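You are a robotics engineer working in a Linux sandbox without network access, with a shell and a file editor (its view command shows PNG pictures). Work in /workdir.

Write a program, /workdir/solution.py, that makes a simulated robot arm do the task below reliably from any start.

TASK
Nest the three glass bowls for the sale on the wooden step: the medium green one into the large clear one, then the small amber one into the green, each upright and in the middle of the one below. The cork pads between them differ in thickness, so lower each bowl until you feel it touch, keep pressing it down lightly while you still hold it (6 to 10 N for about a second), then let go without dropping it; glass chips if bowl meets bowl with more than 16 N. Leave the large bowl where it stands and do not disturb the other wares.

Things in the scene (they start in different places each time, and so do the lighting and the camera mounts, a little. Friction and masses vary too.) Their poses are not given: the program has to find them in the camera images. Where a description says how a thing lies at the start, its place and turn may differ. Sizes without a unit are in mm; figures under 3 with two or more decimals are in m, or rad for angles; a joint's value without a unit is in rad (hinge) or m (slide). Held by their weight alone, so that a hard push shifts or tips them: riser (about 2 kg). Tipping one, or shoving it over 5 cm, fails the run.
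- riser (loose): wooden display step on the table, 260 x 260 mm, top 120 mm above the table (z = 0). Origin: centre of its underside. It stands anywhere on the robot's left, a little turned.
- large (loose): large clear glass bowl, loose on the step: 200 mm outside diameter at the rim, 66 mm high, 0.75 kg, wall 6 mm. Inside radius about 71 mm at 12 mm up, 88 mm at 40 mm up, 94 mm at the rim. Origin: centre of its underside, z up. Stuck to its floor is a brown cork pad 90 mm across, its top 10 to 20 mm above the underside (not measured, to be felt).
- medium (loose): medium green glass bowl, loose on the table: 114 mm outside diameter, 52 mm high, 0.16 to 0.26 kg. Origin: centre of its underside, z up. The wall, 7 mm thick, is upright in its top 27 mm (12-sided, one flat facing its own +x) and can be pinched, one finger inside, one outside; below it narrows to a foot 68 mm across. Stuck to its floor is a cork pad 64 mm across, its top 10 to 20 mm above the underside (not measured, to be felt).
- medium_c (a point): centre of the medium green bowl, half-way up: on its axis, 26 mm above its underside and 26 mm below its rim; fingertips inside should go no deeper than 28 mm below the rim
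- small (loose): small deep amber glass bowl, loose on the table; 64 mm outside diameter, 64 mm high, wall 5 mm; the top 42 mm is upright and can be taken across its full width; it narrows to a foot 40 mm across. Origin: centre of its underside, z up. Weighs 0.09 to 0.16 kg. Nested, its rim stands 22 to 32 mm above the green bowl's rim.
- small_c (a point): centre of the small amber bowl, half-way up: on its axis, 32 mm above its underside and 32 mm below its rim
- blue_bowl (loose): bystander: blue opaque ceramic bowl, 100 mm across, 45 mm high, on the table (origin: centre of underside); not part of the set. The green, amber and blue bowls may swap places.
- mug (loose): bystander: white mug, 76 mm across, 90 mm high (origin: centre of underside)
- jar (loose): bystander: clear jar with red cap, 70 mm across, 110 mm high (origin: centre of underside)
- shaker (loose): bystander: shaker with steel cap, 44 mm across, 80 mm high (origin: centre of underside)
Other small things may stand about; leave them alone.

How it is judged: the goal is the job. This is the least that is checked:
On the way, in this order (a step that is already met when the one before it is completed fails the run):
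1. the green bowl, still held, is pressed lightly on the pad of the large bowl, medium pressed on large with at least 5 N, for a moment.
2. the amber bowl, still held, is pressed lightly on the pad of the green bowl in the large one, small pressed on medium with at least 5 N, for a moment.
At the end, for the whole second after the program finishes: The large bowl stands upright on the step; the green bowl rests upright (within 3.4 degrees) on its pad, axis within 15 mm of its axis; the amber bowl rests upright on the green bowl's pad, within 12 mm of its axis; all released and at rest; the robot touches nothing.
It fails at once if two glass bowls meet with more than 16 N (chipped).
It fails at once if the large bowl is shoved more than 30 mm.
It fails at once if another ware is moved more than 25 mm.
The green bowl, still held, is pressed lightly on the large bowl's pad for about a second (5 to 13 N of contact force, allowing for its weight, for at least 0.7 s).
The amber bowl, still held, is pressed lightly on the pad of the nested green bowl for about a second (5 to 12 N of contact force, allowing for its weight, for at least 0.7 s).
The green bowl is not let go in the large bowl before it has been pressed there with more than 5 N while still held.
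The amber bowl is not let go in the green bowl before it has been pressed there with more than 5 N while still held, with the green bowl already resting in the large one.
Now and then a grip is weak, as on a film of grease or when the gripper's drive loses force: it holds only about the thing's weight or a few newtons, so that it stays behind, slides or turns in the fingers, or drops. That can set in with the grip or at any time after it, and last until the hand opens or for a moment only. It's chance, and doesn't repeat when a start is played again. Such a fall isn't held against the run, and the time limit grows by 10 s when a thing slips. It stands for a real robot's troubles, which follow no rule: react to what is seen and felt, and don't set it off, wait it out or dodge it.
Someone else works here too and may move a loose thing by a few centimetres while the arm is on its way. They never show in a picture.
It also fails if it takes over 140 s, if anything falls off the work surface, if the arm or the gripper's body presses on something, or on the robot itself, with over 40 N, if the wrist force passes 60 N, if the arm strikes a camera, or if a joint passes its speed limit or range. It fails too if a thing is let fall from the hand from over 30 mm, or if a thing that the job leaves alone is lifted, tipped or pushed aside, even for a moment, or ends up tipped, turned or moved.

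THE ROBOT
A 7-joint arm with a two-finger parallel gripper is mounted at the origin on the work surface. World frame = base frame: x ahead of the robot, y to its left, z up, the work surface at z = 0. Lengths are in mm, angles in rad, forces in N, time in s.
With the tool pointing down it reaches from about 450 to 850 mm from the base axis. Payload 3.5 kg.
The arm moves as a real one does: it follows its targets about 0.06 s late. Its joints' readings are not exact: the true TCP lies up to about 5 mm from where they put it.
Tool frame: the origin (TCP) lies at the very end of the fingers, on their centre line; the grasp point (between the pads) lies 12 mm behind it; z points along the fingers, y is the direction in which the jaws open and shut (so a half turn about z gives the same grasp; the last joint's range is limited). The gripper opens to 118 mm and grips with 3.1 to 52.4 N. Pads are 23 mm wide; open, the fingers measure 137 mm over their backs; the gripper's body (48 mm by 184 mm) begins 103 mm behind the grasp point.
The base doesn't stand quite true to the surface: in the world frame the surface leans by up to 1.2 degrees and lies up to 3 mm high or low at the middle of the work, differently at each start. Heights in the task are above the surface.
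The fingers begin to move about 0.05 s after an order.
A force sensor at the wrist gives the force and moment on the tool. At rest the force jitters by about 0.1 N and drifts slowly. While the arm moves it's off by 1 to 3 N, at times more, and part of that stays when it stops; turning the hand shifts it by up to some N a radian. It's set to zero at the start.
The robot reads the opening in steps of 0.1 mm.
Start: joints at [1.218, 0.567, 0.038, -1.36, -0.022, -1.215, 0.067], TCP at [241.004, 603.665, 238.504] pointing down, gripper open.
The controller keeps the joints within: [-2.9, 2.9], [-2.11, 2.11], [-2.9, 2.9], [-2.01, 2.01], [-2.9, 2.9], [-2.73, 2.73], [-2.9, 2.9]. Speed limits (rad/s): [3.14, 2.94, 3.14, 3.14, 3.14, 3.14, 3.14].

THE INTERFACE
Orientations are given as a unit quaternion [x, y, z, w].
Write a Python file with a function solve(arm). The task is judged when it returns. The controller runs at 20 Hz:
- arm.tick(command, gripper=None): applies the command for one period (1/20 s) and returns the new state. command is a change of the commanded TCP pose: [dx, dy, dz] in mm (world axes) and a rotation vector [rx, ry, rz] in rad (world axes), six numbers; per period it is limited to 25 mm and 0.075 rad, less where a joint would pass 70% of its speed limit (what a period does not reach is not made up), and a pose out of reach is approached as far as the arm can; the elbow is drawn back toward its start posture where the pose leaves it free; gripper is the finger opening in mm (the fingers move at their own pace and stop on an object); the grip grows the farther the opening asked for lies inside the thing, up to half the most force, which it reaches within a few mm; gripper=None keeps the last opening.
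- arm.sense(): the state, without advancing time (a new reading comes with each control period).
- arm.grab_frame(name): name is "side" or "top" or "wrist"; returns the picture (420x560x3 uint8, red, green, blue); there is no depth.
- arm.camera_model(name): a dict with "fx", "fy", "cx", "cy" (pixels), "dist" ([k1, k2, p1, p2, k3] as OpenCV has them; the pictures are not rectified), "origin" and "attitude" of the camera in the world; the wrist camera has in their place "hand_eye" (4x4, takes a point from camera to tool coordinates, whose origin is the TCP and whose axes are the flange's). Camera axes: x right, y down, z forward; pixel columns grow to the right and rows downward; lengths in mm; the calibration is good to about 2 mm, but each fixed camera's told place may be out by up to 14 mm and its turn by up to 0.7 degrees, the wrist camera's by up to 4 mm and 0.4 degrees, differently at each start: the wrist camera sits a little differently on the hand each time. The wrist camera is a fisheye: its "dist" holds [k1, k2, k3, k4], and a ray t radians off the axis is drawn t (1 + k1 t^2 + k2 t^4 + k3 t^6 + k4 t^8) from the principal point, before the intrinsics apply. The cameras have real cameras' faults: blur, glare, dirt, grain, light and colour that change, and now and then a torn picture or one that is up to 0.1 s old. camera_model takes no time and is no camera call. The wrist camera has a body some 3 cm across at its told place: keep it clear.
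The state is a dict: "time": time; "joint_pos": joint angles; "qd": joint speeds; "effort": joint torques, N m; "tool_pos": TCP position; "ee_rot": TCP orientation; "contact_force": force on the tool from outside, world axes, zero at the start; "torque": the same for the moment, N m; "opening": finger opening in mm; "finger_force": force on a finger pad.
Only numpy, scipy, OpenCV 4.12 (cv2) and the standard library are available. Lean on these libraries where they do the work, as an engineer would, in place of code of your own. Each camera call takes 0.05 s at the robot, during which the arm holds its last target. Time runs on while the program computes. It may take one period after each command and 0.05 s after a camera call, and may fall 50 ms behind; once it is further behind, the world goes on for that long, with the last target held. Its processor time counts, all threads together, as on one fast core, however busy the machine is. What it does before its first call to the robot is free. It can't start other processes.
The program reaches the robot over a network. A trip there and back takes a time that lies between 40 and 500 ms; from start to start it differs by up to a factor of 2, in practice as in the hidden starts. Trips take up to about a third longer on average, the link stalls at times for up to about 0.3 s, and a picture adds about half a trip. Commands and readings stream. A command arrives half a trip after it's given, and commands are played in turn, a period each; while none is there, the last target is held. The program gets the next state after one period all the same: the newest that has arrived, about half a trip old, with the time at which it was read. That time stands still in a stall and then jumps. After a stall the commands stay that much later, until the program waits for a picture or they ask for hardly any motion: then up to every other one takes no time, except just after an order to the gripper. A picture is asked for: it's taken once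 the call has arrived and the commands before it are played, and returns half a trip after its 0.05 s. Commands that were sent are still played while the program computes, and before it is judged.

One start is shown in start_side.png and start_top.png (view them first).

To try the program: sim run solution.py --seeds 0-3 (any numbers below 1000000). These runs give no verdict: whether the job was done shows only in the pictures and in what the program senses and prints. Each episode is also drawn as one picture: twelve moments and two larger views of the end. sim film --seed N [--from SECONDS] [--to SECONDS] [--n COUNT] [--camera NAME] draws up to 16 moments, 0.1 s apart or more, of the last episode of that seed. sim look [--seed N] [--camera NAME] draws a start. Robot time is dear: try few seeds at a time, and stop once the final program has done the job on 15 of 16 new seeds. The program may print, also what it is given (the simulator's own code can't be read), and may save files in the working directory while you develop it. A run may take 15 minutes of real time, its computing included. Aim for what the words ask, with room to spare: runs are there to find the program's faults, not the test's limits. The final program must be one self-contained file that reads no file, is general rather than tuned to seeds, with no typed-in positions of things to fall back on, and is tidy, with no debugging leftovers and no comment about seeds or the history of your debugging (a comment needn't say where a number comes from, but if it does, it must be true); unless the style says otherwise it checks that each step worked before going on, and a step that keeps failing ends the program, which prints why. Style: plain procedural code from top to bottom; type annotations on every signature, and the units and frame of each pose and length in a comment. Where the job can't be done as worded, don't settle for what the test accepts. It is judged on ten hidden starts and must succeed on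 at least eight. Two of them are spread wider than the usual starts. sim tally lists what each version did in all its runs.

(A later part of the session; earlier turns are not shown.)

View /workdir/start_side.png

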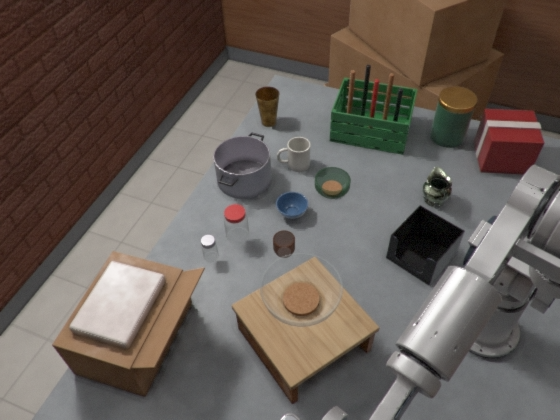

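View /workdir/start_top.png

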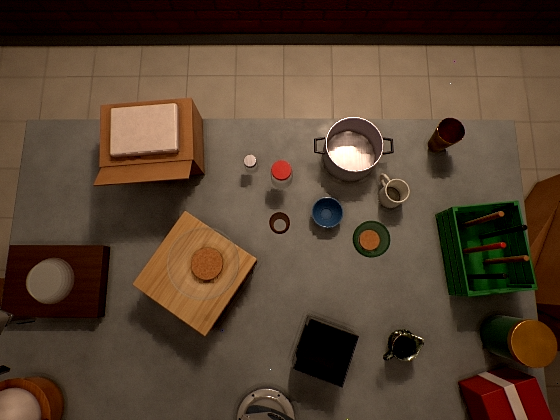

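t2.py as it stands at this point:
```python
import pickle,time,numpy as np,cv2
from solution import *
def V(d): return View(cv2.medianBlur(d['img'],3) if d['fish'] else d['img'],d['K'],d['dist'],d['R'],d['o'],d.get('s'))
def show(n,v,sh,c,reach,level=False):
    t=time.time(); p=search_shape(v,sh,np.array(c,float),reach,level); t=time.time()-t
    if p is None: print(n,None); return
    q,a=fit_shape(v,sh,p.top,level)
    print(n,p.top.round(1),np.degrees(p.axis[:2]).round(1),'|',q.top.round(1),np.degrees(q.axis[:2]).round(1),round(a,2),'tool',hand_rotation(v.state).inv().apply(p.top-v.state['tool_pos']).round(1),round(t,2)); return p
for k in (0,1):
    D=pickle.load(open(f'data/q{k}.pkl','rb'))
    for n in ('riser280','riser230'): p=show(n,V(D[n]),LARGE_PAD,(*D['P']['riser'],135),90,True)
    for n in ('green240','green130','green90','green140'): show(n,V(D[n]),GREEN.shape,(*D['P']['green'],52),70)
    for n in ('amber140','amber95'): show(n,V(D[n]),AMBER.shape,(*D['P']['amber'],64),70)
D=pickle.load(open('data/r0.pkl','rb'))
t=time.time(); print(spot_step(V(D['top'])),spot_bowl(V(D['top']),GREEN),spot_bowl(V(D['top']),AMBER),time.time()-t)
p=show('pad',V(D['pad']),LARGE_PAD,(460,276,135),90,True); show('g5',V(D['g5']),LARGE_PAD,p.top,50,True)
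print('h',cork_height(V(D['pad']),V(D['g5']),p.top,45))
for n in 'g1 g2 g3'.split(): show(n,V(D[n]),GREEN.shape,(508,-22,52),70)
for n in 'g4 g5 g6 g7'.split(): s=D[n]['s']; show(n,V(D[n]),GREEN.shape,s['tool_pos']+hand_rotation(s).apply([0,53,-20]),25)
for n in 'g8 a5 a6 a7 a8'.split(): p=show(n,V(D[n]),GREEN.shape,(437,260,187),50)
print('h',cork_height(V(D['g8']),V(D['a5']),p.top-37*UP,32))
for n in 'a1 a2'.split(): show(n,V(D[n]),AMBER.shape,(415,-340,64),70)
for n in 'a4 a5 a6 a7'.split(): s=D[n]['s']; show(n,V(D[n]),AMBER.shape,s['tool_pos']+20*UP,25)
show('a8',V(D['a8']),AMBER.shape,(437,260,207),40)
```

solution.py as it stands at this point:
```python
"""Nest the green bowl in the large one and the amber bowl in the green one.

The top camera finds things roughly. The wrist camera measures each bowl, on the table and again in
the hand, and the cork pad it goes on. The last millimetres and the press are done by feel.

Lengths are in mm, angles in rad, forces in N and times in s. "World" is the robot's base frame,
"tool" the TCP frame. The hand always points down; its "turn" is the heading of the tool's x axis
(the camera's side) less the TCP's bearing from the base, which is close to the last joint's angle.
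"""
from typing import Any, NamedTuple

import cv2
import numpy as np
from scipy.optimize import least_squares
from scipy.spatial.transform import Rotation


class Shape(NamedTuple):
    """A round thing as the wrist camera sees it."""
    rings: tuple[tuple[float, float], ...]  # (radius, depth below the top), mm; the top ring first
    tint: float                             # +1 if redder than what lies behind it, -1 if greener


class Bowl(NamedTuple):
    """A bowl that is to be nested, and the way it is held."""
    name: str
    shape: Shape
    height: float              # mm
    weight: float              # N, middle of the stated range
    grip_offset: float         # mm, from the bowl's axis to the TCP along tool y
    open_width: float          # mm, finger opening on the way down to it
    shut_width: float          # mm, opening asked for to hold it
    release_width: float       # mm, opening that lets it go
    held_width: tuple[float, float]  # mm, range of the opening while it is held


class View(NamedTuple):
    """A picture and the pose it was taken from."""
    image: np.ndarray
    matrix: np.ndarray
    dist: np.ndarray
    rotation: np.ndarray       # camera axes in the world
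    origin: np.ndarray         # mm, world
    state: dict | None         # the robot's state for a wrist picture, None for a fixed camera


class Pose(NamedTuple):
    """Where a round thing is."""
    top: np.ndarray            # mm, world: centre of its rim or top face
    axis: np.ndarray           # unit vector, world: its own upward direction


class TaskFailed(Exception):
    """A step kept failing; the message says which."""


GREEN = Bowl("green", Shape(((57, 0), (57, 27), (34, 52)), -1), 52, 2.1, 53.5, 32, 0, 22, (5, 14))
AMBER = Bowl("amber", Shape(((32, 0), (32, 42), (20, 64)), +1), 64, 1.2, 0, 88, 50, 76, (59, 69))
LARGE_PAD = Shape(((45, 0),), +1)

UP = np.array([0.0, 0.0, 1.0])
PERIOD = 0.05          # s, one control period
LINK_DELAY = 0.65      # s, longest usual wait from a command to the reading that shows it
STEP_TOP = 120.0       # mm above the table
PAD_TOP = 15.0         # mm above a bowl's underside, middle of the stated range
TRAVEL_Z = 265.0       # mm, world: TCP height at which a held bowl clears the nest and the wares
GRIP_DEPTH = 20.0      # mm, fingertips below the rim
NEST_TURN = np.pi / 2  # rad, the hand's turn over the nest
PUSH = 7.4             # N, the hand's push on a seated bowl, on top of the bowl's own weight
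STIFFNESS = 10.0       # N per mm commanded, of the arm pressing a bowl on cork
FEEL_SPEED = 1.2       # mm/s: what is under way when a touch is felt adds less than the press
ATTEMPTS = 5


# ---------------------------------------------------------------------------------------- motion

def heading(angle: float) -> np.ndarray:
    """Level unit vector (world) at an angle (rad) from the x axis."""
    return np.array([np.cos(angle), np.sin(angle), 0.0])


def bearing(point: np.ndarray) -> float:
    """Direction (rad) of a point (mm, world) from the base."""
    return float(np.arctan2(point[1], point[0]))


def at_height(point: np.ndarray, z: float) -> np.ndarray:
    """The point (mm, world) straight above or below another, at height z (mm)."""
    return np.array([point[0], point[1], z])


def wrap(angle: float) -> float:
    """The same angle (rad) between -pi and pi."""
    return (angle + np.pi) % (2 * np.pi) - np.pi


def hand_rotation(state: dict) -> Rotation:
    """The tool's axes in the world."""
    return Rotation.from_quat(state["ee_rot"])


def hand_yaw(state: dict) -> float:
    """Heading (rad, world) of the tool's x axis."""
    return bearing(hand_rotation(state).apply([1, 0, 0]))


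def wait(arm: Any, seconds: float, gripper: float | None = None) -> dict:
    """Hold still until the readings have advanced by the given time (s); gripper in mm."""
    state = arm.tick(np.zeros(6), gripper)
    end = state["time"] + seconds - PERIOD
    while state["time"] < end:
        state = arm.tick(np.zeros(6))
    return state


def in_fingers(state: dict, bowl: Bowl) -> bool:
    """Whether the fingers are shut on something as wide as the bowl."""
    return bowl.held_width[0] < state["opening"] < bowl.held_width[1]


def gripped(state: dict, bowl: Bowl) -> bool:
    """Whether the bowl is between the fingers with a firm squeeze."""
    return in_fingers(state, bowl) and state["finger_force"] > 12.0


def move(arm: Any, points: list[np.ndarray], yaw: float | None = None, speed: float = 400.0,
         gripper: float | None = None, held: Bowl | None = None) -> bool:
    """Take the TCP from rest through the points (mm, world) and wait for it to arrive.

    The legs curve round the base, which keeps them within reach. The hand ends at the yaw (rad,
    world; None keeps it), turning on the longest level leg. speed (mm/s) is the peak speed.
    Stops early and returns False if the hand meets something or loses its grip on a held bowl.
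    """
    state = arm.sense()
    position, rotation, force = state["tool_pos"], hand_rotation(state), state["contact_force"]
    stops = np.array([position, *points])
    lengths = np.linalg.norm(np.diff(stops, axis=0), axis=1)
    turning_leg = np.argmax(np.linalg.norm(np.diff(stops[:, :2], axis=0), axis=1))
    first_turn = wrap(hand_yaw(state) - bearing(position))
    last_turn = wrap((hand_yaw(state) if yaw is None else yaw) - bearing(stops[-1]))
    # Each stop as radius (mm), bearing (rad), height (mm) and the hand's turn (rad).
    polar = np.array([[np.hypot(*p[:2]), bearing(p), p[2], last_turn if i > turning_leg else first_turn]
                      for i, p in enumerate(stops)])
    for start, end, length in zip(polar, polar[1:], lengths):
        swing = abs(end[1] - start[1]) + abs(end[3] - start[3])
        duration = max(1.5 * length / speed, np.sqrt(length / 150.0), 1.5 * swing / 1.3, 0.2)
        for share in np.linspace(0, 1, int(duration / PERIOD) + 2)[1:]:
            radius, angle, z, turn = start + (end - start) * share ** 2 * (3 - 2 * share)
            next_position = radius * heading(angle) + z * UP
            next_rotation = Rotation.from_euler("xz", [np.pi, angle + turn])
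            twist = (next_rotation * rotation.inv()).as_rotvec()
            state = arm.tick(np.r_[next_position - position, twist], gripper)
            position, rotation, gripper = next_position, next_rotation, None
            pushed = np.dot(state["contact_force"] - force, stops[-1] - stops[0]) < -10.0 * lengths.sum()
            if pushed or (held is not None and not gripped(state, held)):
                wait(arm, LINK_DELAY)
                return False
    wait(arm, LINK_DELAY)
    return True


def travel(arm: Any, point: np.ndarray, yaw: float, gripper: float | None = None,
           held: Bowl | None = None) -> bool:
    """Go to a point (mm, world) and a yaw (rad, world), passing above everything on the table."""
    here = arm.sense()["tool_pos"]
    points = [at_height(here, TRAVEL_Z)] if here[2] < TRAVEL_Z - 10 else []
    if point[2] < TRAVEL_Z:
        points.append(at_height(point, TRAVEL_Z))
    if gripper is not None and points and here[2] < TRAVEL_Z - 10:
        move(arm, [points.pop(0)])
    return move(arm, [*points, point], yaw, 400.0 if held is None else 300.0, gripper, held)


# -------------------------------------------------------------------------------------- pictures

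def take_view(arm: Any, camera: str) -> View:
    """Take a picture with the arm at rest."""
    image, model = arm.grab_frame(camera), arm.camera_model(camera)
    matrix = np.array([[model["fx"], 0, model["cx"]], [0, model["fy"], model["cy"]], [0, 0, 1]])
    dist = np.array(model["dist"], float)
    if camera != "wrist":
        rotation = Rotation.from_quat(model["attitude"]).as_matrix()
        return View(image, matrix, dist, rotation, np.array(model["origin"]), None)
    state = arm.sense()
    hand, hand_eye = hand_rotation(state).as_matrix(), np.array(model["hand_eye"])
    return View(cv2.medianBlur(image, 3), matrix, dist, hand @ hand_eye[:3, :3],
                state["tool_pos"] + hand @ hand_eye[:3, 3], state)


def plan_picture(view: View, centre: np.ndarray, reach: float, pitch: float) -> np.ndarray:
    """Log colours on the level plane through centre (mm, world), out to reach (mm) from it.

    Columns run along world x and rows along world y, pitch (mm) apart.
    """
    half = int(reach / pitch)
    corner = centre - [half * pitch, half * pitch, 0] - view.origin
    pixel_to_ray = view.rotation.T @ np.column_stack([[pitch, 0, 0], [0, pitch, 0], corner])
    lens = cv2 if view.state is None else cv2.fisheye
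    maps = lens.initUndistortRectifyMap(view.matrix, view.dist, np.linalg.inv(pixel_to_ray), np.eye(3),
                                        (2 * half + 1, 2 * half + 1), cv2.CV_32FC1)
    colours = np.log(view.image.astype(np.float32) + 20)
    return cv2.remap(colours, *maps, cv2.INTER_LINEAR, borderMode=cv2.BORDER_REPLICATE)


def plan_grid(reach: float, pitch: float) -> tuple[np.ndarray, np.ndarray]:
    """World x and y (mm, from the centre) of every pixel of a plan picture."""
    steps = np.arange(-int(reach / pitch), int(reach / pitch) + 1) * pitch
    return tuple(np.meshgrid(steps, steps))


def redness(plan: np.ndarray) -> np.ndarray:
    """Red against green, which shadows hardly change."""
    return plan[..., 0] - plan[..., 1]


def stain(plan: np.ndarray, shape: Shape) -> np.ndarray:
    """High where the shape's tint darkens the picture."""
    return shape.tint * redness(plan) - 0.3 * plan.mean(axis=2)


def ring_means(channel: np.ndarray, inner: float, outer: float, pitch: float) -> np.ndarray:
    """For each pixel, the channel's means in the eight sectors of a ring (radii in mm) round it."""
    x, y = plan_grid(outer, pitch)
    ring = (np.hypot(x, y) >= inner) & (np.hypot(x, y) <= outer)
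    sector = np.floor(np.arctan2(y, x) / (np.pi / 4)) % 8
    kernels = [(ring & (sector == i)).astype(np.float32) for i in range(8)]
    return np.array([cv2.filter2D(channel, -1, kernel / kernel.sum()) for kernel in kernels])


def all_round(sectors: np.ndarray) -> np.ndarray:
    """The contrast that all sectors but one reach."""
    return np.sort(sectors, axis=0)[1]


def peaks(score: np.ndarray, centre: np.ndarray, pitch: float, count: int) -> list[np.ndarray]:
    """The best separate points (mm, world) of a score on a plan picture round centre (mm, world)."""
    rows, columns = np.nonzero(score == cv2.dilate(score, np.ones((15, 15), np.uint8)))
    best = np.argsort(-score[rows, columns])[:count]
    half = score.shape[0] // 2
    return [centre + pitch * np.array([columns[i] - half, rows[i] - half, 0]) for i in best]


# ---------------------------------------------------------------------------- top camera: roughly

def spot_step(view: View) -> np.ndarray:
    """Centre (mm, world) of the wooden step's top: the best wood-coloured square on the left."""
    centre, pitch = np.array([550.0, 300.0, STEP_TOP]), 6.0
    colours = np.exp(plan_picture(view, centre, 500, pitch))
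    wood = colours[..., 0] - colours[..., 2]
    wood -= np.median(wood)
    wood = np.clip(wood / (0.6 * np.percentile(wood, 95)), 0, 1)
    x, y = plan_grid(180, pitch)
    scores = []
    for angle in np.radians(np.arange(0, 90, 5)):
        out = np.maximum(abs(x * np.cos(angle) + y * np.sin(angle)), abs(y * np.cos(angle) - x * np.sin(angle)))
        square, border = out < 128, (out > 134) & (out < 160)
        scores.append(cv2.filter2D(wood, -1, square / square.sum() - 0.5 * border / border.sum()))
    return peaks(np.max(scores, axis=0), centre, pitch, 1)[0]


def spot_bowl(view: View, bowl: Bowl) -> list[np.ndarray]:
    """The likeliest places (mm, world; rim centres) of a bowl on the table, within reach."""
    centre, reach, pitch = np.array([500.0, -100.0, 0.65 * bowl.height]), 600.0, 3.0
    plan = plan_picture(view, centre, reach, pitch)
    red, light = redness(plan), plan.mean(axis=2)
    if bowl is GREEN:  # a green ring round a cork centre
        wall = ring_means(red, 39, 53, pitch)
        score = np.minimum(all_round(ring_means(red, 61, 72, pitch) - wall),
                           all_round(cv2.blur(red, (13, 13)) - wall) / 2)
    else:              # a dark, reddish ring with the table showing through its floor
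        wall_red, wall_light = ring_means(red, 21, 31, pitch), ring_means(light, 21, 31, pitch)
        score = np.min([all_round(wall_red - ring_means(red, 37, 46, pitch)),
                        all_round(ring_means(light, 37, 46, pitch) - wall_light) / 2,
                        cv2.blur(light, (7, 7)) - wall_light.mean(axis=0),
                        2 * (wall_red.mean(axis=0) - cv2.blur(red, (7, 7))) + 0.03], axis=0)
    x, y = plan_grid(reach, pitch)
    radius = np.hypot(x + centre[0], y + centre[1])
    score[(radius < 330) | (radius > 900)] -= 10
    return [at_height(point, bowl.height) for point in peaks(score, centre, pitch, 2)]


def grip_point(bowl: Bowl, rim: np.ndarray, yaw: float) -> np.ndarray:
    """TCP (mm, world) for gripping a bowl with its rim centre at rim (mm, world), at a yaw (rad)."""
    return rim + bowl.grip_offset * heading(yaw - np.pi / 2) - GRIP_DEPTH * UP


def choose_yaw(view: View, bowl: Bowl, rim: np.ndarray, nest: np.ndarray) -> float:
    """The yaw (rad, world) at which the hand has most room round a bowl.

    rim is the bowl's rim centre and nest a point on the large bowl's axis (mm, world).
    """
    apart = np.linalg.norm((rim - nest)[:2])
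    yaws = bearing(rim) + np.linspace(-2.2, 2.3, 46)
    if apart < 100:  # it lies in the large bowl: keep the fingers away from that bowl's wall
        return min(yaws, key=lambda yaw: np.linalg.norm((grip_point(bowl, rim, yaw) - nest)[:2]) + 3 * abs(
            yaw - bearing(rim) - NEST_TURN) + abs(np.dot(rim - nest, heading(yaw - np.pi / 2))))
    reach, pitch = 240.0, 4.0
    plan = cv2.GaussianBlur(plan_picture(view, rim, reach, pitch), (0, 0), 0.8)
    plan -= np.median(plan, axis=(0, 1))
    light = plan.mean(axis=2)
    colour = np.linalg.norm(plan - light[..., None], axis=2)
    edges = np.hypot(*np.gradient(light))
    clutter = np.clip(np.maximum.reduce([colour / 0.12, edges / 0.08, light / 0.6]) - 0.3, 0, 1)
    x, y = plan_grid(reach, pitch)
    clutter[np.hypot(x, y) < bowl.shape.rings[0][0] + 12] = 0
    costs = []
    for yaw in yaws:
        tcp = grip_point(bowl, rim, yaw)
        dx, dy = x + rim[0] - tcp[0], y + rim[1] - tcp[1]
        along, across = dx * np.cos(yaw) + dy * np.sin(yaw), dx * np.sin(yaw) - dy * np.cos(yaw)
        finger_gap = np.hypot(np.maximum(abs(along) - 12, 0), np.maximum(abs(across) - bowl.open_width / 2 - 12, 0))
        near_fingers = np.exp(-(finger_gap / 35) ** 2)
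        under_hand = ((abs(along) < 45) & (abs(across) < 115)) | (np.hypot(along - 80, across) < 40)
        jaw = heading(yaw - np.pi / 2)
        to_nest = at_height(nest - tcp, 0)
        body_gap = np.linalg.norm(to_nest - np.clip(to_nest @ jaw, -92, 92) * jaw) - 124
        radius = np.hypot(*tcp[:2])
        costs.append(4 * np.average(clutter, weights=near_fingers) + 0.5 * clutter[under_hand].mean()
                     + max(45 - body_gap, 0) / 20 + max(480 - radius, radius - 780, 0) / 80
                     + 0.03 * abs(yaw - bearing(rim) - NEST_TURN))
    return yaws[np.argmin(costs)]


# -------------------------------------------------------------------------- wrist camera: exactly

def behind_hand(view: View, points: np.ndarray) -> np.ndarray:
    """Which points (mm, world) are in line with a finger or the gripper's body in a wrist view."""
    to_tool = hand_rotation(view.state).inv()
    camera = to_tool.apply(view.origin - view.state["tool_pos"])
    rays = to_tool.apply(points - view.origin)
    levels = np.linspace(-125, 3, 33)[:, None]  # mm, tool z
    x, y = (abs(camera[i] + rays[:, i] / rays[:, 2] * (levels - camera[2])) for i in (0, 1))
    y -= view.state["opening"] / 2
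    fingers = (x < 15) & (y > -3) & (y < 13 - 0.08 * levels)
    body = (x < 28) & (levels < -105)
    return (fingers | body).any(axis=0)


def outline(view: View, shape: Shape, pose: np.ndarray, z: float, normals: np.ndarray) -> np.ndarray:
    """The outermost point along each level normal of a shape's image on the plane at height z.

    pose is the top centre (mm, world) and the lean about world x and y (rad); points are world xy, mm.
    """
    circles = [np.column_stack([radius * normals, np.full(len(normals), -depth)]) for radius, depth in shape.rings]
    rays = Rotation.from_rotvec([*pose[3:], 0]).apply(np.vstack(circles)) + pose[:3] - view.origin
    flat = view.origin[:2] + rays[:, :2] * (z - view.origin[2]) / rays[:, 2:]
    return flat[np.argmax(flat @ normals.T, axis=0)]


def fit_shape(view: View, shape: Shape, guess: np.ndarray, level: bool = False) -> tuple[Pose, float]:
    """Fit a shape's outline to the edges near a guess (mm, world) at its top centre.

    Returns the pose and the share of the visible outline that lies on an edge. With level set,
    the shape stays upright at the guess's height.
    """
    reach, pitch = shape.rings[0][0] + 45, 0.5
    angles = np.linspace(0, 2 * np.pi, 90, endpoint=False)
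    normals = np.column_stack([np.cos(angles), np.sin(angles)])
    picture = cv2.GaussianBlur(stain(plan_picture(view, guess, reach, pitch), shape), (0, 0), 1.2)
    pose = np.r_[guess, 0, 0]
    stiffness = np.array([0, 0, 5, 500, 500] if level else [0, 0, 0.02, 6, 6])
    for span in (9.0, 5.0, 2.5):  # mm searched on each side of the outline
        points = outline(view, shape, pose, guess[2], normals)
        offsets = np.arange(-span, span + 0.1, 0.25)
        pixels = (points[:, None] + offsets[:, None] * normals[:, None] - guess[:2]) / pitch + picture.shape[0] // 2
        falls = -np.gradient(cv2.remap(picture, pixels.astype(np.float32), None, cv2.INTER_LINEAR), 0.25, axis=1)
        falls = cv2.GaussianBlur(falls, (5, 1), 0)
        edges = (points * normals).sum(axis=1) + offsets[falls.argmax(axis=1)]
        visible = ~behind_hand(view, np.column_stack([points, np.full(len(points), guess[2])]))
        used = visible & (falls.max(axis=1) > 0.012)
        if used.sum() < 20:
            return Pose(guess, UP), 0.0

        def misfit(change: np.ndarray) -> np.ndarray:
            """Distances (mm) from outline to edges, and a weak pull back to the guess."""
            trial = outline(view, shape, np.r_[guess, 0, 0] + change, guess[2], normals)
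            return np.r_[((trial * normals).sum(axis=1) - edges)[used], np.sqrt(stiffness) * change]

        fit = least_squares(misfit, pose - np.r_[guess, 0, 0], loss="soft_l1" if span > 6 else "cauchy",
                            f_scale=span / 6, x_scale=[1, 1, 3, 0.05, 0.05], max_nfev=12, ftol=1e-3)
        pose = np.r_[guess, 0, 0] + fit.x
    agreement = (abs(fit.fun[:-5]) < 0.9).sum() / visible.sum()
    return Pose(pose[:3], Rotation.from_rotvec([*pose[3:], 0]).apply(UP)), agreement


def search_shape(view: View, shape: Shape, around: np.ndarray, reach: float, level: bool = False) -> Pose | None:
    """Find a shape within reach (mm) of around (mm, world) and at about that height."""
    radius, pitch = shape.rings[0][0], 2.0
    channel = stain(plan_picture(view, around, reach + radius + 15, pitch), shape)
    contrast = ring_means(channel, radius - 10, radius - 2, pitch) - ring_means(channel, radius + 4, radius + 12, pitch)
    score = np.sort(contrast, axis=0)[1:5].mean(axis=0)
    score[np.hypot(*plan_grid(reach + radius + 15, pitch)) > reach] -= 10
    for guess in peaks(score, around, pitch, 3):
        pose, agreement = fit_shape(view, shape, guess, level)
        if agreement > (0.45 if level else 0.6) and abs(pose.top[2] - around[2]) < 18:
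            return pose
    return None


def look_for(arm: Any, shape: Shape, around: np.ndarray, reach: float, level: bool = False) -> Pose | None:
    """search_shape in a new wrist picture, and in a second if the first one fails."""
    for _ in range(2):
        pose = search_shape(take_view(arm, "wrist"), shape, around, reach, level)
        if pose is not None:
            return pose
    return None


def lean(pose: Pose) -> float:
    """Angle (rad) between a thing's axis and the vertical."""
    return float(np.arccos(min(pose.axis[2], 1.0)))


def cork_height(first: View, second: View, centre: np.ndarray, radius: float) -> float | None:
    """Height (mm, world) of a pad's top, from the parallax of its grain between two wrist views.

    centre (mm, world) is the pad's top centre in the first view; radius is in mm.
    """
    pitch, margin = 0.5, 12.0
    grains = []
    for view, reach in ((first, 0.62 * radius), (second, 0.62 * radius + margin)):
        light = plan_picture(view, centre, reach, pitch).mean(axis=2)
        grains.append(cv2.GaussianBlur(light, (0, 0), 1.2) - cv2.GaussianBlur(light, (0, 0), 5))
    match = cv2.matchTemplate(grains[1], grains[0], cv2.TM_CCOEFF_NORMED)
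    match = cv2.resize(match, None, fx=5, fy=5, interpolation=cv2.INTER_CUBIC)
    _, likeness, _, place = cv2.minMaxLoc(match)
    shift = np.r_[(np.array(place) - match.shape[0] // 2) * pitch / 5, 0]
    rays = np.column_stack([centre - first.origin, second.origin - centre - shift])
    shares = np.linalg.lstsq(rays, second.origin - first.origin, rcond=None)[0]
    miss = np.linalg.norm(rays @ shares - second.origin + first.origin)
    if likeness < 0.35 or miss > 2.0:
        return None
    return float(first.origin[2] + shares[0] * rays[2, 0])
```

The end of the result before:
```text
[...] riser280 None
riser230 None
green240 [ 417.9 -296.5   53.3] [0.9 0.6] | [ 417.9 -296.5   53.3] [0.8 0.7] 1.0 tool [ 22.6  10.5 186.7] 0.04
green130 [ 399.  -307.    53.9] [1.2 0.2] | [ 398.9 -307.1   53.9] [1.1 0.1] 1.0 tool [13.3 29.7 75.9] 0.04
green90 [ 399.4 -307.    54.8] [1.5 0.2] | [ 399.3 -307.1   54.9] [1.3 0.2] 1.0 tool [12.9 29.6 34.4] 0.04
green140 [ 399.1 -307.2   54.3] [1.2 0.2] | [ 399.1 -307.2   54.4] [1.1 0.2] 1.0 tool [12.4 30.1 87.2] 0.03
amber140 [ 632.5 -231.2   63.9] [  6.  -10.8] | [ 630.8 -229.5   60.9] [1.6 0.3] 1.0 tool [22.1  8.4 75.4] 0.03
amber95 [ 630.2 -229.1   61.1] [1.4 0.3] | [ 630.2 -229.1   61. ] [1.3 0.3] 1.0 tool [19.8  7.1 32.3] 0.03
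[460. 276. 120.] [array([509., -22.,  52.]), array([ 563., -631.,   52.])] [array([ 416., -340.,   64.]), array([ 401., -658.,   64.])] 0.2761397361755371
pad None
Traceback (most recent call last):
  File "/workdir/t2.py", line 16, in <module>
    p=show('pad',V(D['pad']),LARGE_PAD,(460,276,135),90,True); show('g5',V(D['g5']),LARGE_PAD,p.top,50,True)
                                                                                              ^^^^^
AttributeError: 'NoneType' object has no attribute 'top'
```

```bash
cd /workdir; cat > t3.py <<'E'
import pickle,time,numpy as np,cv2
from solution import *
def V(d): return View(cv2.medianBlur(d['img'],3) if d['fish'] else d['img'],d['K'],d['dist'],d['R'],d['o'],d.get('s'))
rows=[]
def N(a): lo,hi=np.percentile(a,[1,99]); return cv2.cvtColor(np.clip((a-lo)/(hi-lo)*255,0,255).astype(np.uint8),cv2.COLOR_GRAY2BGR)
for f,n,c in (('q0','riser280',(525,193)),('q1','riser230',(540,190)),('r0','pad',(437,260)),('r0','g5',(437,260))):
    D=pickle.load(open(f'data/{f}.pkl','rb')); p=cv2.GaussianBlur(plan_picture(V(D[n]),np.array([*c,135.]),140,.75),(0,0),1)
    rows.append(np.hstack([np.clip(np.exp(p)-20,0,255).astype(np.uint8)[...,::-1],N(redness(p)),N(p[...,0]-p[...,2]),N(stain(p,LARGE_PAD)),N(p[...,2])]))
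cv2.imwrite('data/m.png',np.vstack(rows))
E
python3 t3.py
```

View /workdir/data/m.png

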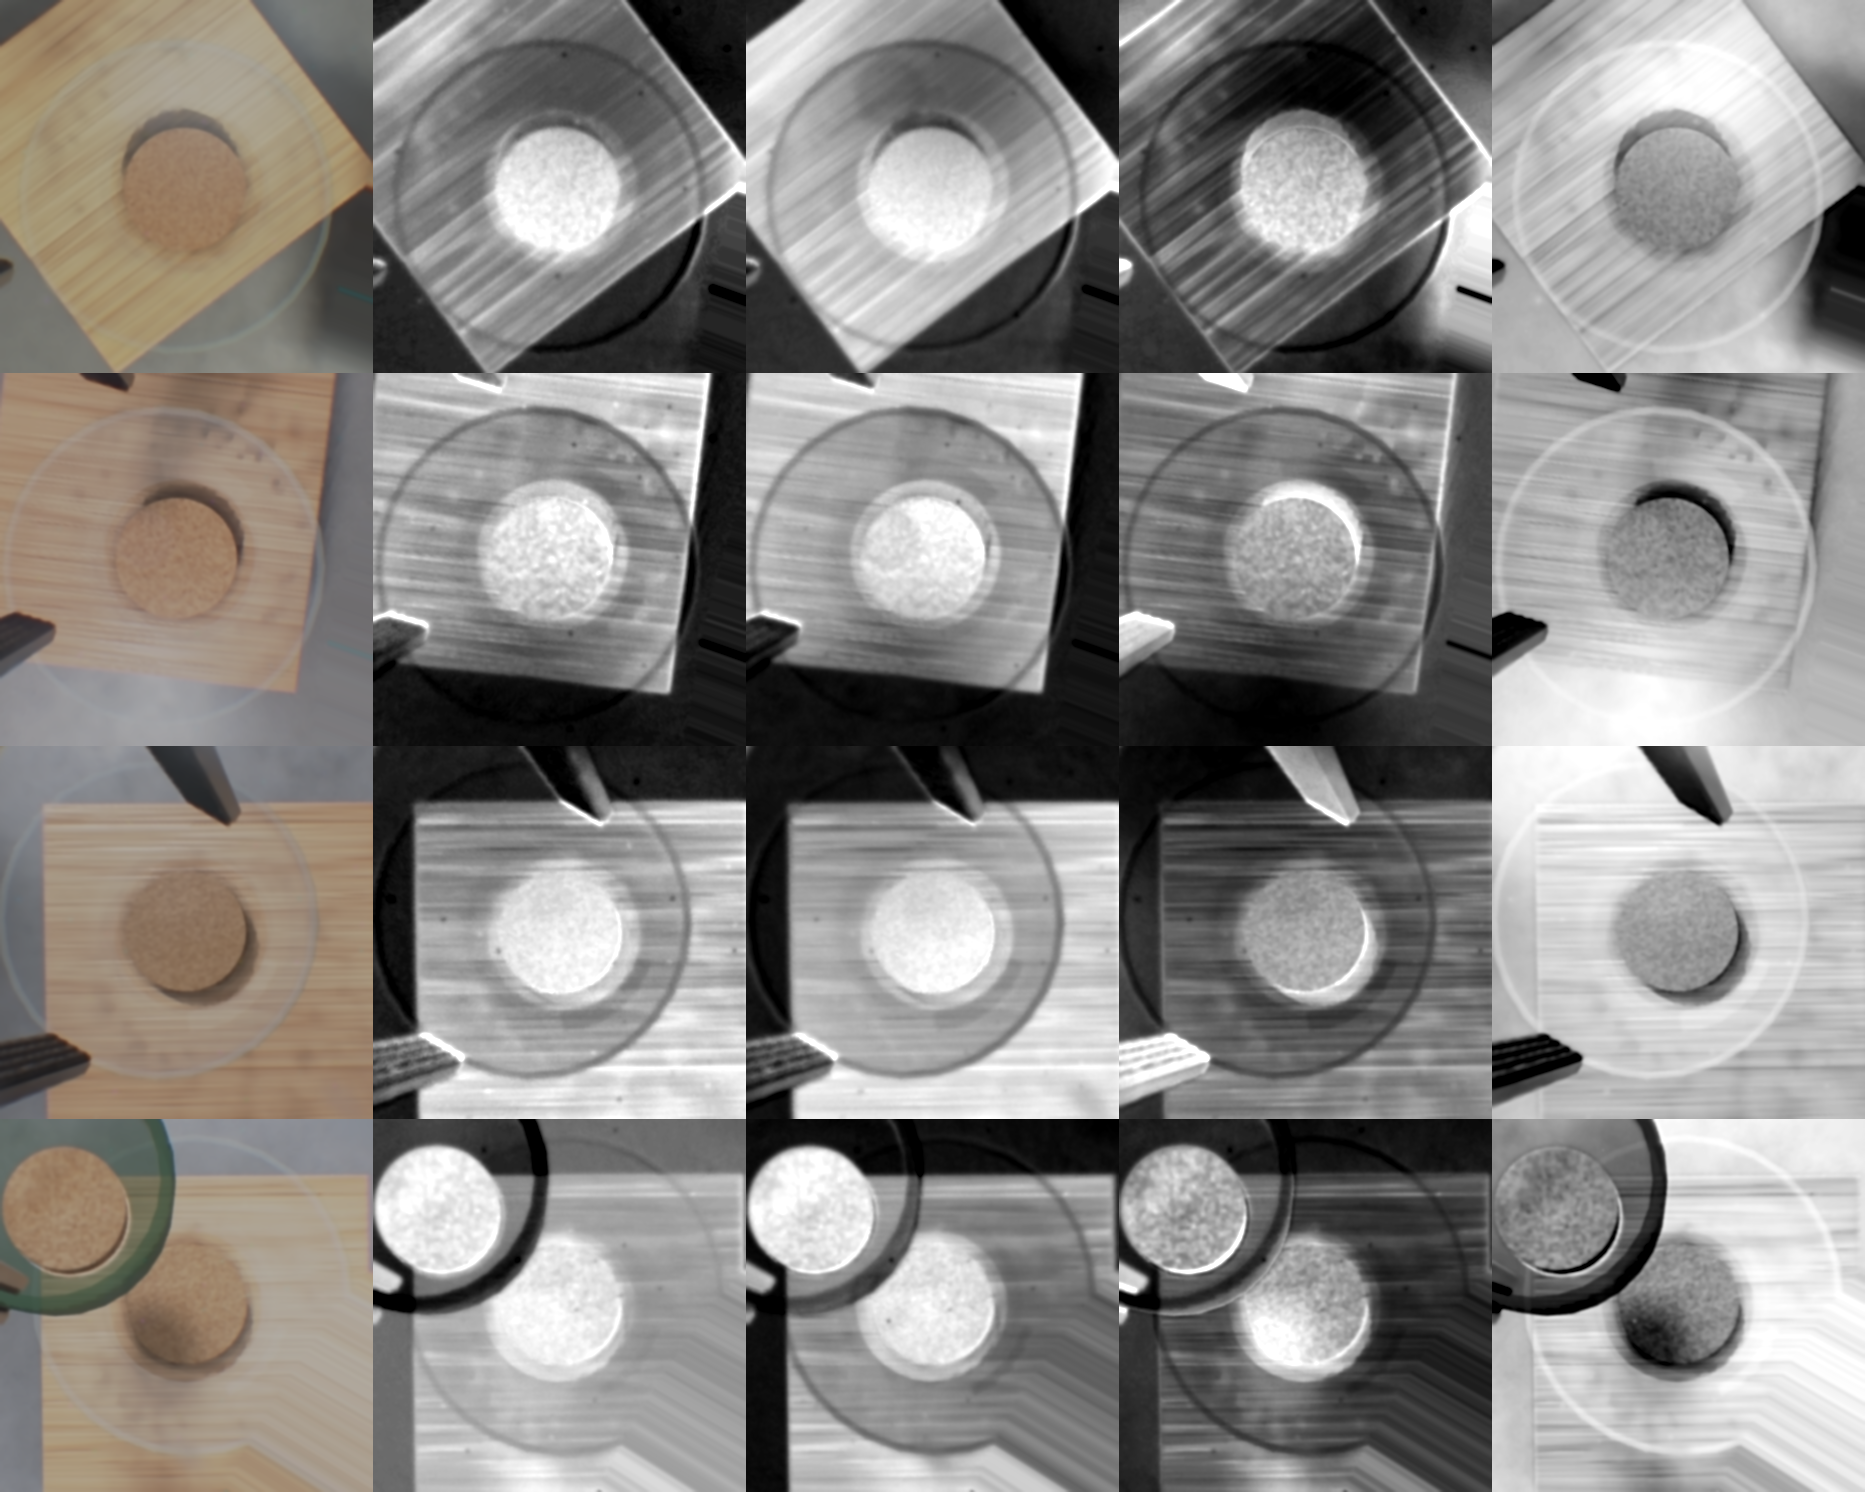

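```bash
cd /workdir; python3 - <<'E'
import re
s=open('solution.py').read()
a=s.index('def fit_shape'); b=s.index('def lean(')
s=s[:a]+'''def fit_bowl(view: View, bowl: Bowl, guess: np.ndarray) -> tuple[Pose, float]:
    """Fit a bowl's outline to the edges near a guess (mm, world) at its rim centre.

    Returns the pose and the share of the visible outline that lies on an edge.
    """
    reach, pitch = bowl.rings[0][0] + 45, 0.5
    angles = np.linspace(0, 2 * np.pi, 90, endpoint=False)
    normals = np.column_stack([np.cos(angles), np.sin(angles)])
    picture = cv2.GaussianBlur(stain(plan_picture(view, guess, reach, pitch), bowl), (0, 0), 1.2)
    start, change = np.r_[guess, 0, 0], np.zeros(5)
    # The search narrows (mm on each side of the outline) as the bowl is given freedom to lean.
    for span, lean_cost in ((10.0, 100.0), (6.0, 8.0), (4.0, 2.0), (2.5, 2.0)):
        points = outline(view, bowl, start + change, guess[2], normals)
        offsets = np.arange(-span, span + 0.1, 0.25)
        pixels = (points[:, None] + offsets[:, None] * normals[:, None] - guess[:2]) / pitch + picture.shape[0] // 2
        profiles = cv2.remap(picture, pixels.astype(np.float32), None, cv2.INTER_LINEAR)
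        falls = cv2.GaussianBlur(-np.gradient(profiles, 0.25, axis=1), (5, 1), 0)
        edges = (points * normals).sum(axis=1) + offsets[falls.argmax(axis=1)]
        visible = ~behind_hand(view, np.column_stack([points, np.full(len(points), guess[2])]))
        used = visible & (falls.max(axis=1) > 0.012)
        if used.sum() < 20:
            return Pose(guess, UP), 0.0

        def misfit(trial: np.ndarray) -> np.ndarray:
            """Distances (mm) from the outline to the edges, and a weak pull towards upright."""
            reached = (outline(view, bowl, start + trial, guess[2], normals) * normals).sum(axis=1)
            return np.r_[(reached - edges)[used], lean_cost * trial[3:]]

        fit = least_squares(misfit, change, loss="soft_l1" if span > 5 else "cauchy", f_scale=span / 6,
                            x_scale=[1, 1, 3, 0.02, 0.02], max_nfev=20, ftol=1e-4)
        change = fit.x
    agreement = (abs(fit.fun[:-2]) < 0.9).sum() / visible.sum()
    return Pose(guess + change[:3], Rotation.from_rotvec([*change[3:], 0]).apply(UP)), agreement


def search_bowl(view: View, bowl: Bowl, around: np.ndarray, reach: float) -> Pose | None:
    """Find a bowl whose rim centre is within reach (mm) of around (mm, world), at about its height."""
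    radius, pitch = bowl.rings[0][0], 2.0
    channel = stain(plan_picture(view, around, reach + radius + 15, pitch), bowl)
    contrast = ring_means(channel, radius - 10, radius - 2, pitch) - ring_means(channel, radius + 4, radius + 12, pitch)
    score = np.sort(contrast, axis=0)[1:5].mean(axis=0)
    score[np.hypot(*plan_grid(reach + radius + 15, pitch)) > reach] -= 10
    for guess in [*peaks(score, around, pitch, 3), around]:
        pose, agreement = fit_bowl(view, bowl, guess)
        if agreement > 0.65 and abs(pose.top[2] - around[2]) < 20:
            return pose
    return None


def search_large(view: View, around: np.ndarray, reach: float) -> Pose | None:
    """Find the large bowl, within reach (mm) of around (mm, world), by its thin bluish rim."""
    pitch, best_score, best = 1.0, 0.0, None
    plan = plan_picture(view, around, reach + 115, pitch)
    blue = cv2.GaussianBlur(plan[..., 2] - plan[..., 0], (0, 0), 1.5)
    lines = np.minimum(cv2.morphologyEx(blue, cv2.MORPH_TOPHAT, np.ones((11, 11), np.uint8)), 0.05)
    distance = np.hypot(*plan_grid(115, pitch))
    for radius in LARGE_RIM_RADIUS + np.arange(-7, 7.1, 1.0):
        on, beside = np.exp(-((distance - radius) / 2) ** 2), np.exp(-((abs(distance - radius) - 7) / 2) ** 2)
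        kernel = (on / on.sum() - beside / beside.sum()).astype(np.float32)
        _, score, _, place = cv2.minMaxLoc(cv2.matchTemplate(lines, kernel, cv2.TM_CCORR))
        if score > best_score:
            seen = around + np.r_[np.array(place) * pitch - int(reach), 0]
            best_score, best = score, view.origin + (seen - view.origin) * LARGE_RIM_RADIUS / radius
    print("large score", round(best_score, 4))  # DEV
    return Pose(best, UP) if best_score > 0.006 else None


def search(view: View, bowl: Bowl | None, around: np.ndarray, reach: float) -> Pose | None:
    """Find a bowl (None for the large one) within reach (mm) of a rim centre (mm, world)."""
    return search_large(view, around, reach) if bowl is None else search_bowl(view, bowl, around, reach)


def look_for(arm: Any, bowl: Bowl | None, around: np.ndarray, reach: float) -> Pose | None:
    """Search a new wrist picture, and a second if the first one fails; arguments as for search."""
    return (search(take_view(arm, "wrist"), bowl, around, reach)
            or search(take_view(arm, "wrist"), bowl, around, reach))


'''+s[b:]
a=s.index('class Shape'); b=s.index('class Bowl'); s=s[:a]+s[b:]
s=s.replace('''    shape: Shape
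    height: float              # mm
''','''    rings: tuple[tuple[float, float], ...]  # its outside as (radius, depth below the rim), mm
    tint: float                # +1 if redder than what lies behind it, -1 if greener
    height: float              # mm
''')
s=s.replace('Shape(((57, 0), (57, 27), (34, 52)), -1)','((57, 0), (57, 27), (34, 52)), -1').replace('Shape(((32, 0), (32, 42), (20, 64)), +1)','((32, 0), (32, 42), (20, 64)), +1')
s=s.replace('LARGE_PAD = Shape(((45, 0),), +1)\n','LARGE_RIM_RADIUS = 97.0  # mm, to the middle of the wall\nLARGE_HEIGHT = 66.0      # mm\n')
s=s.replace('shape: Shape','bowl: Bowl').replace('bowl.shape.rings','bowl.rings').replace('shape.rings','bowl.rings').replace('shape.tint','bowl.tint').replace("the shape's","the bowl's").replace("a shape's","a bowl's")
open('solution.py','w').write(s)
E
cat > t2.py <<'E'
import pickle,time,numpy as np,cv2
from solution import *
def V(d): return View(cv2.medianBlur(d['img'],3) if d['fish'] else d['img'],d['K'],d['dist'],d['R'],d['o'],d.get('s'))
def show(n,v,sh,c,reach):
    t=time.time(); p=search(v,sh,np.array(c,float),reach); t=time.time()-t
    if p is None: print(n,None); return
    q,a=fit_bowl(v,sh,p.top) if sh else (p,0)
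    print(n,p.top.round(1),np.degrees(p.axis[:2]).round(1),'|',q.top.round(1),np.degrees(q.axis[:2]).round(1),round(a,2),'tool',hand_rotation(v.state).inv().apply(p.top-v.state['tool_pos']).round(1),round(t,2)); return p
for k in (0,1):
    D=pickle.load(open(f'data/q{k}.pkl','rb'))
    for n in ('riser280','riser230'): p=show(n,V(D[n]),None,(*D['P']['riser'],186),90)
    show('false',V(D['green240']),None,(*D['P']['green'],186),90)
    for n in ('green130','green90'): show(n,V(D[n]),GREEN,(*D['P']['green'],52),70)
    for n in ('amber140','amber95'): show(n,V(D[n]),AMBER,(*D['P']['amber'],64),70)
D=pickle.load(open('data/r0.pkl','rb'))
p=show('pad',V(D['pad']),None,(460,276,186),90)
for n in 'g5 g6 g7 g8 a5 a6 a7 a8'.split(): show(n,V(D[n]),None,p.top,50)
print('h',cork_height(V(D['pad']),V(D['g5']),p.top-51*UP,45))
for n in 'g1 g2 g3'.split(): show(n,V(D[n]),GREEN,(508,-22,52),70)
for n in 'g4 g5 g6 g7'.split(): s=D[n]['s']; show(n,V(D[n]),GREEN,s['tool_pos']+hand_rotation(s).apply([0,53,-20]),25)
for n in 'g8 a5 a6 a7 a8'.split(): p=show(n,V(D[n]),GREEN,(437,260,187),50) or p
print('h',cork_height(V(D['g8']),V(D['a5']),p.top-37*UP,32))
for n in 'a1 a2'.split(): show(n,V(D[n]),AMBER,(415,-340,64),70)
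for n in 'a4 a5 a6 a7'.split(): s=D[n]['s']; show(n,V(D[n]),AMBER,s['tool_pos']+20*UP,25)
show('a8',V(D['a8']),AMBER,(437,260,207),40)
E
python3 t2.py
```

```text
large score 0.0258
riser280 [523.6 194.4 183.1] [0. 0.] | [523.6 194.4 183.1] [0. 0.] 0 tool [ 54.5 -26.5  96.4] 0.06
large score 0.0264
riser230 [523.6 194.4 183.6] [0. 0.] | [523.6 194.4 183.6] [0. 0.] 0 tool [ 54.6 -26.1  46.4] 0.05
large score 0.0055
false None
green130 [ 637.6 -144.    47.4] [ 0.7 -0.8] | [ 637.6 -144.    47.4] [ 0.5 -0.9] 1.0 tool [32.3  7.9 82. ] 0.04
green90 [ 638.2 -143.1   49. ] [ 0.6 -0.8] | [ 638.2 -143.2   49. ] [ 0.6 -1.1] 1.0 tool [33.   6.5 41.2] 0.04
amber140 [ 352.9 -276.    53.8] [ 0.7 -1.2] | [ 352.9 -276.    53.9] [ 0.7 -1.2] 1.0 tool [21.   5.8 85.7] 0.03
amber95 [ 353.5 -275.7   54.7] [ 0.6 -1.3] | [ 353.5 -275.7   54.8] [ 0.6 -1.3] 1.0 tool [21.   5.1 40.3] 0.03
large score 0.027
riser280 [531.  189.6 180.1] [0. 0.] | [531.  189.6 180.1] [0. 0.] 0 tool [ 42.8 -25.3  99.5] 0.05
large score 0.0257
riser230 [532.  189.6 181.2] [0. 0.] | [532.  189.6 181.2] [0. 0.] 0 tool [ 43.8 -24.7  48.8] 0.05
large score 0.0066
false [ 432.6 -376.2  190.8] [0. 0.] | [ 432.6 -376.2  190.8] [0. 0.] 0 tool [79.4 68.2 49.2] 0.05
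green130 [ 399.  -307.    53.9] [1.3 0.3] | [ 399.  -307.    53.9] [1.3 0.1] 1.0 tool [13.2 29.7 76. ] 0.04
green90 [ 399.4 -307.    54.9] [1.4 0.2] | [ 399.4 -307.    54.9] [1.5 0.4] 1.0 tool [12.9 29.6 34.3] 0.04
amber140 [ 630.8 -229.5   60.9] [1.5 0.2] | [ 630.8 -229.5   60.8] [1.5 0.3] 1.0 tool [19.9  7.3 78.5] 0.03
amber95 [ 630.2 -229.1   61. ] [1.4 0.3] | [ 630.2 -229.1   61. ] [1.4 0.3] 1.0 tool [19.7  7.1 32.4] 0.03
large score 0.0233
pad [435.9 258.6 183.3] [0. 0.] | [435.9 258.6 183.3] [0. 0.] 0 tool [-29.3   2.5  75.8] 0.05
large score 0.0155
g5 [436.9 258.6 183.3] [0. 0.] | [436.9 258.6 183.3] [0. 0.] 0 tool [77.9 52.6 58.4] 0.04
large score 0.0215
g6 [434.9 257.6 183.3] [0. 0.] | [434.9 257.6 183.3] [0. 0.] 0 tool [-5.6 52.  58.4] 0.04
large score 0.0235
g7 [435.9 258.6 183.3] [0. 0.] | [435.9 258.6 183.3] [0. 0.] 0 tool [-2.8 52.9  1.8] 0.04
large score 0.0251
g8 [435.1 259.3 180.7] [0. 0.] | [435.1 259.3 180.7] [0. 0.] 0 tool [-2.  -0.5 69.1] 0.04
large score 0.0192
a5 [435.9 257.6 183.3] [0. 0.] | [435.9 257.6 183.3] [0. 0.] 0 tool [76.4  3.6 75.4] 0.04
large score 0.0264
a6 [434.9 259.6 183.3] [0. 0.] | [434.9 259.6 183.3] [0. 0.] 0 tool [-3.5  0.3 75.7] 0.04
large score 0.0261
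a7 [435.9 258.6 183.3] [0. 0.] | [435.9 258.6 183.3] [0. 0.] 0 tool [-2.   2.3 29. ] 0.04
large score 0.0254
a8 [436.1 257.2 180.5] [0. 0.] | [436.1 257.2 180.5] [0. 0.] 0 tool [-4.2  3.5 90. ] 0.04
h 137.74151039566044
g1 [510.9   3.   50.2] [1.8 0.4] | [510.9   2.9  50.1] [1.9 0.3] 0.99 tool [ 1.4 27.2 81.1] 0.03
g2 [511.3   3.   51.2] [1.7 0.8] | [511.2   2.9  51.2] [1.5 0.7] 1.0 tool [ 0.  53.4 22.3] 0.03
g3 [511.8   3.9  51.6] [2.2 0.9] | [511.7   3.8  51.7] [2.1 0.6] 1.0 tool [  0.8  51.4 -19. ] 0.03
g4 [510.1   3.7  72.2] [2.  0.3] | [510.    3.7  72.5] [ 1.6 -0. ] 1.0 tool [ -1.4  52.1 -19.2] 0.03
g5 [368.6 217.9 261.4] [1.6 0.6] | [368.6 218.  261.4] [1.4 0.7] 1.0 tool [ -1.6  52.4 -19.7] 0.03
g6 [438.6 259.5 261.2] [1.4 1.1] | [438.5 259.4 261.1] [1.2 1.1] 1.0 tool [ -1.5  52.2 -19.4] 0.03
g7 [436.7 260.1 204.4] [1.3 1.7] | [436.7 260.1 204.4] [1.3 1.6] 1.0 tool [ -1.4  52.  -19.2] 0.03
g8 [436.3 261.6 182.2] [1.5 0.4] | [436.2 261.5 182.2] [1.5 0.3] 1.0 tool [ 0.2 -1.8 67.7] 0.03
a5 [437.9 260.6 181.6] [1.7 1.1] | [437.9 260.6 181.5] [1.5 1.1] 1.0 tool [79.7  2.  77.1] 0.03
a6 [436.  261.4 182.9] [1.4 0.7] | [436.  261.4 182.8] [1.4 0.7] 0.99 tool [-1.6 -0.7 76.1] 0.03
a7 [436.8 260.6 182.5] [1.7 0.8] | [436.7 260.6 182.5] [1.5 0.8] 0.97 tool [-0.2  1.1 29.8] 0.03
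a8 [437.1 259.6 181.9] [1.7 0.6] | [437.  259.6 181.9] [1.4 0.6] 1.0 tool [-2.1  2.  88.6] 0.03
h 144.93511489549223
a1 [ 416.3 -324.8   62.4] [ 1.4 -0.6] | [ 416.3 -324.8   62.4] [ 1.3 -0.6] 1.0 tool [ -8.1 -12.9  73.3] 0.03
a2 [ 415.6 -325.    62.9] [ 1.3 -0.5] | [ 415.7 -325.    63. ] [ 1.4 -0.5] 1.0 tool [-0.8  1.3 23. ] 0.03
a4 [ 417.5 -325.6   85.4] [ 1.6 -0.8] | [ 417.9 -326.1   85.8] [ 2.  -1.4] 1.0 tool [  1.2  -1.  -20.6] 0.03
a5 [370.1 223.1 280.3] [2.5 1.7] | [370.  223.  280.2] [2.4 1.5] 1.0 tool [  2.2  -0.8 -21.6] 0.02
a6 [437.4 263.2 279. ] [-0.1  1.3] | [437.7 263.3 279.3] [0.4 1.5] 1.0 tool [  0.4  -1.5 -20.1] 0.02
a7 [435.7 262.5 231.8] [-0.4  0.3] | [435.5 262.5 231.7] [-0.7  0.3] 0.97 tool [ -0.2  -1.2 -19.5] 0.03
a8 [438.6 262.1 206.1] [1.6 0.2] | [438.5 262.1 205.9] [1.5 0.2] 0.88 tool [ 0.4  0.6 64.5] 0.03
```

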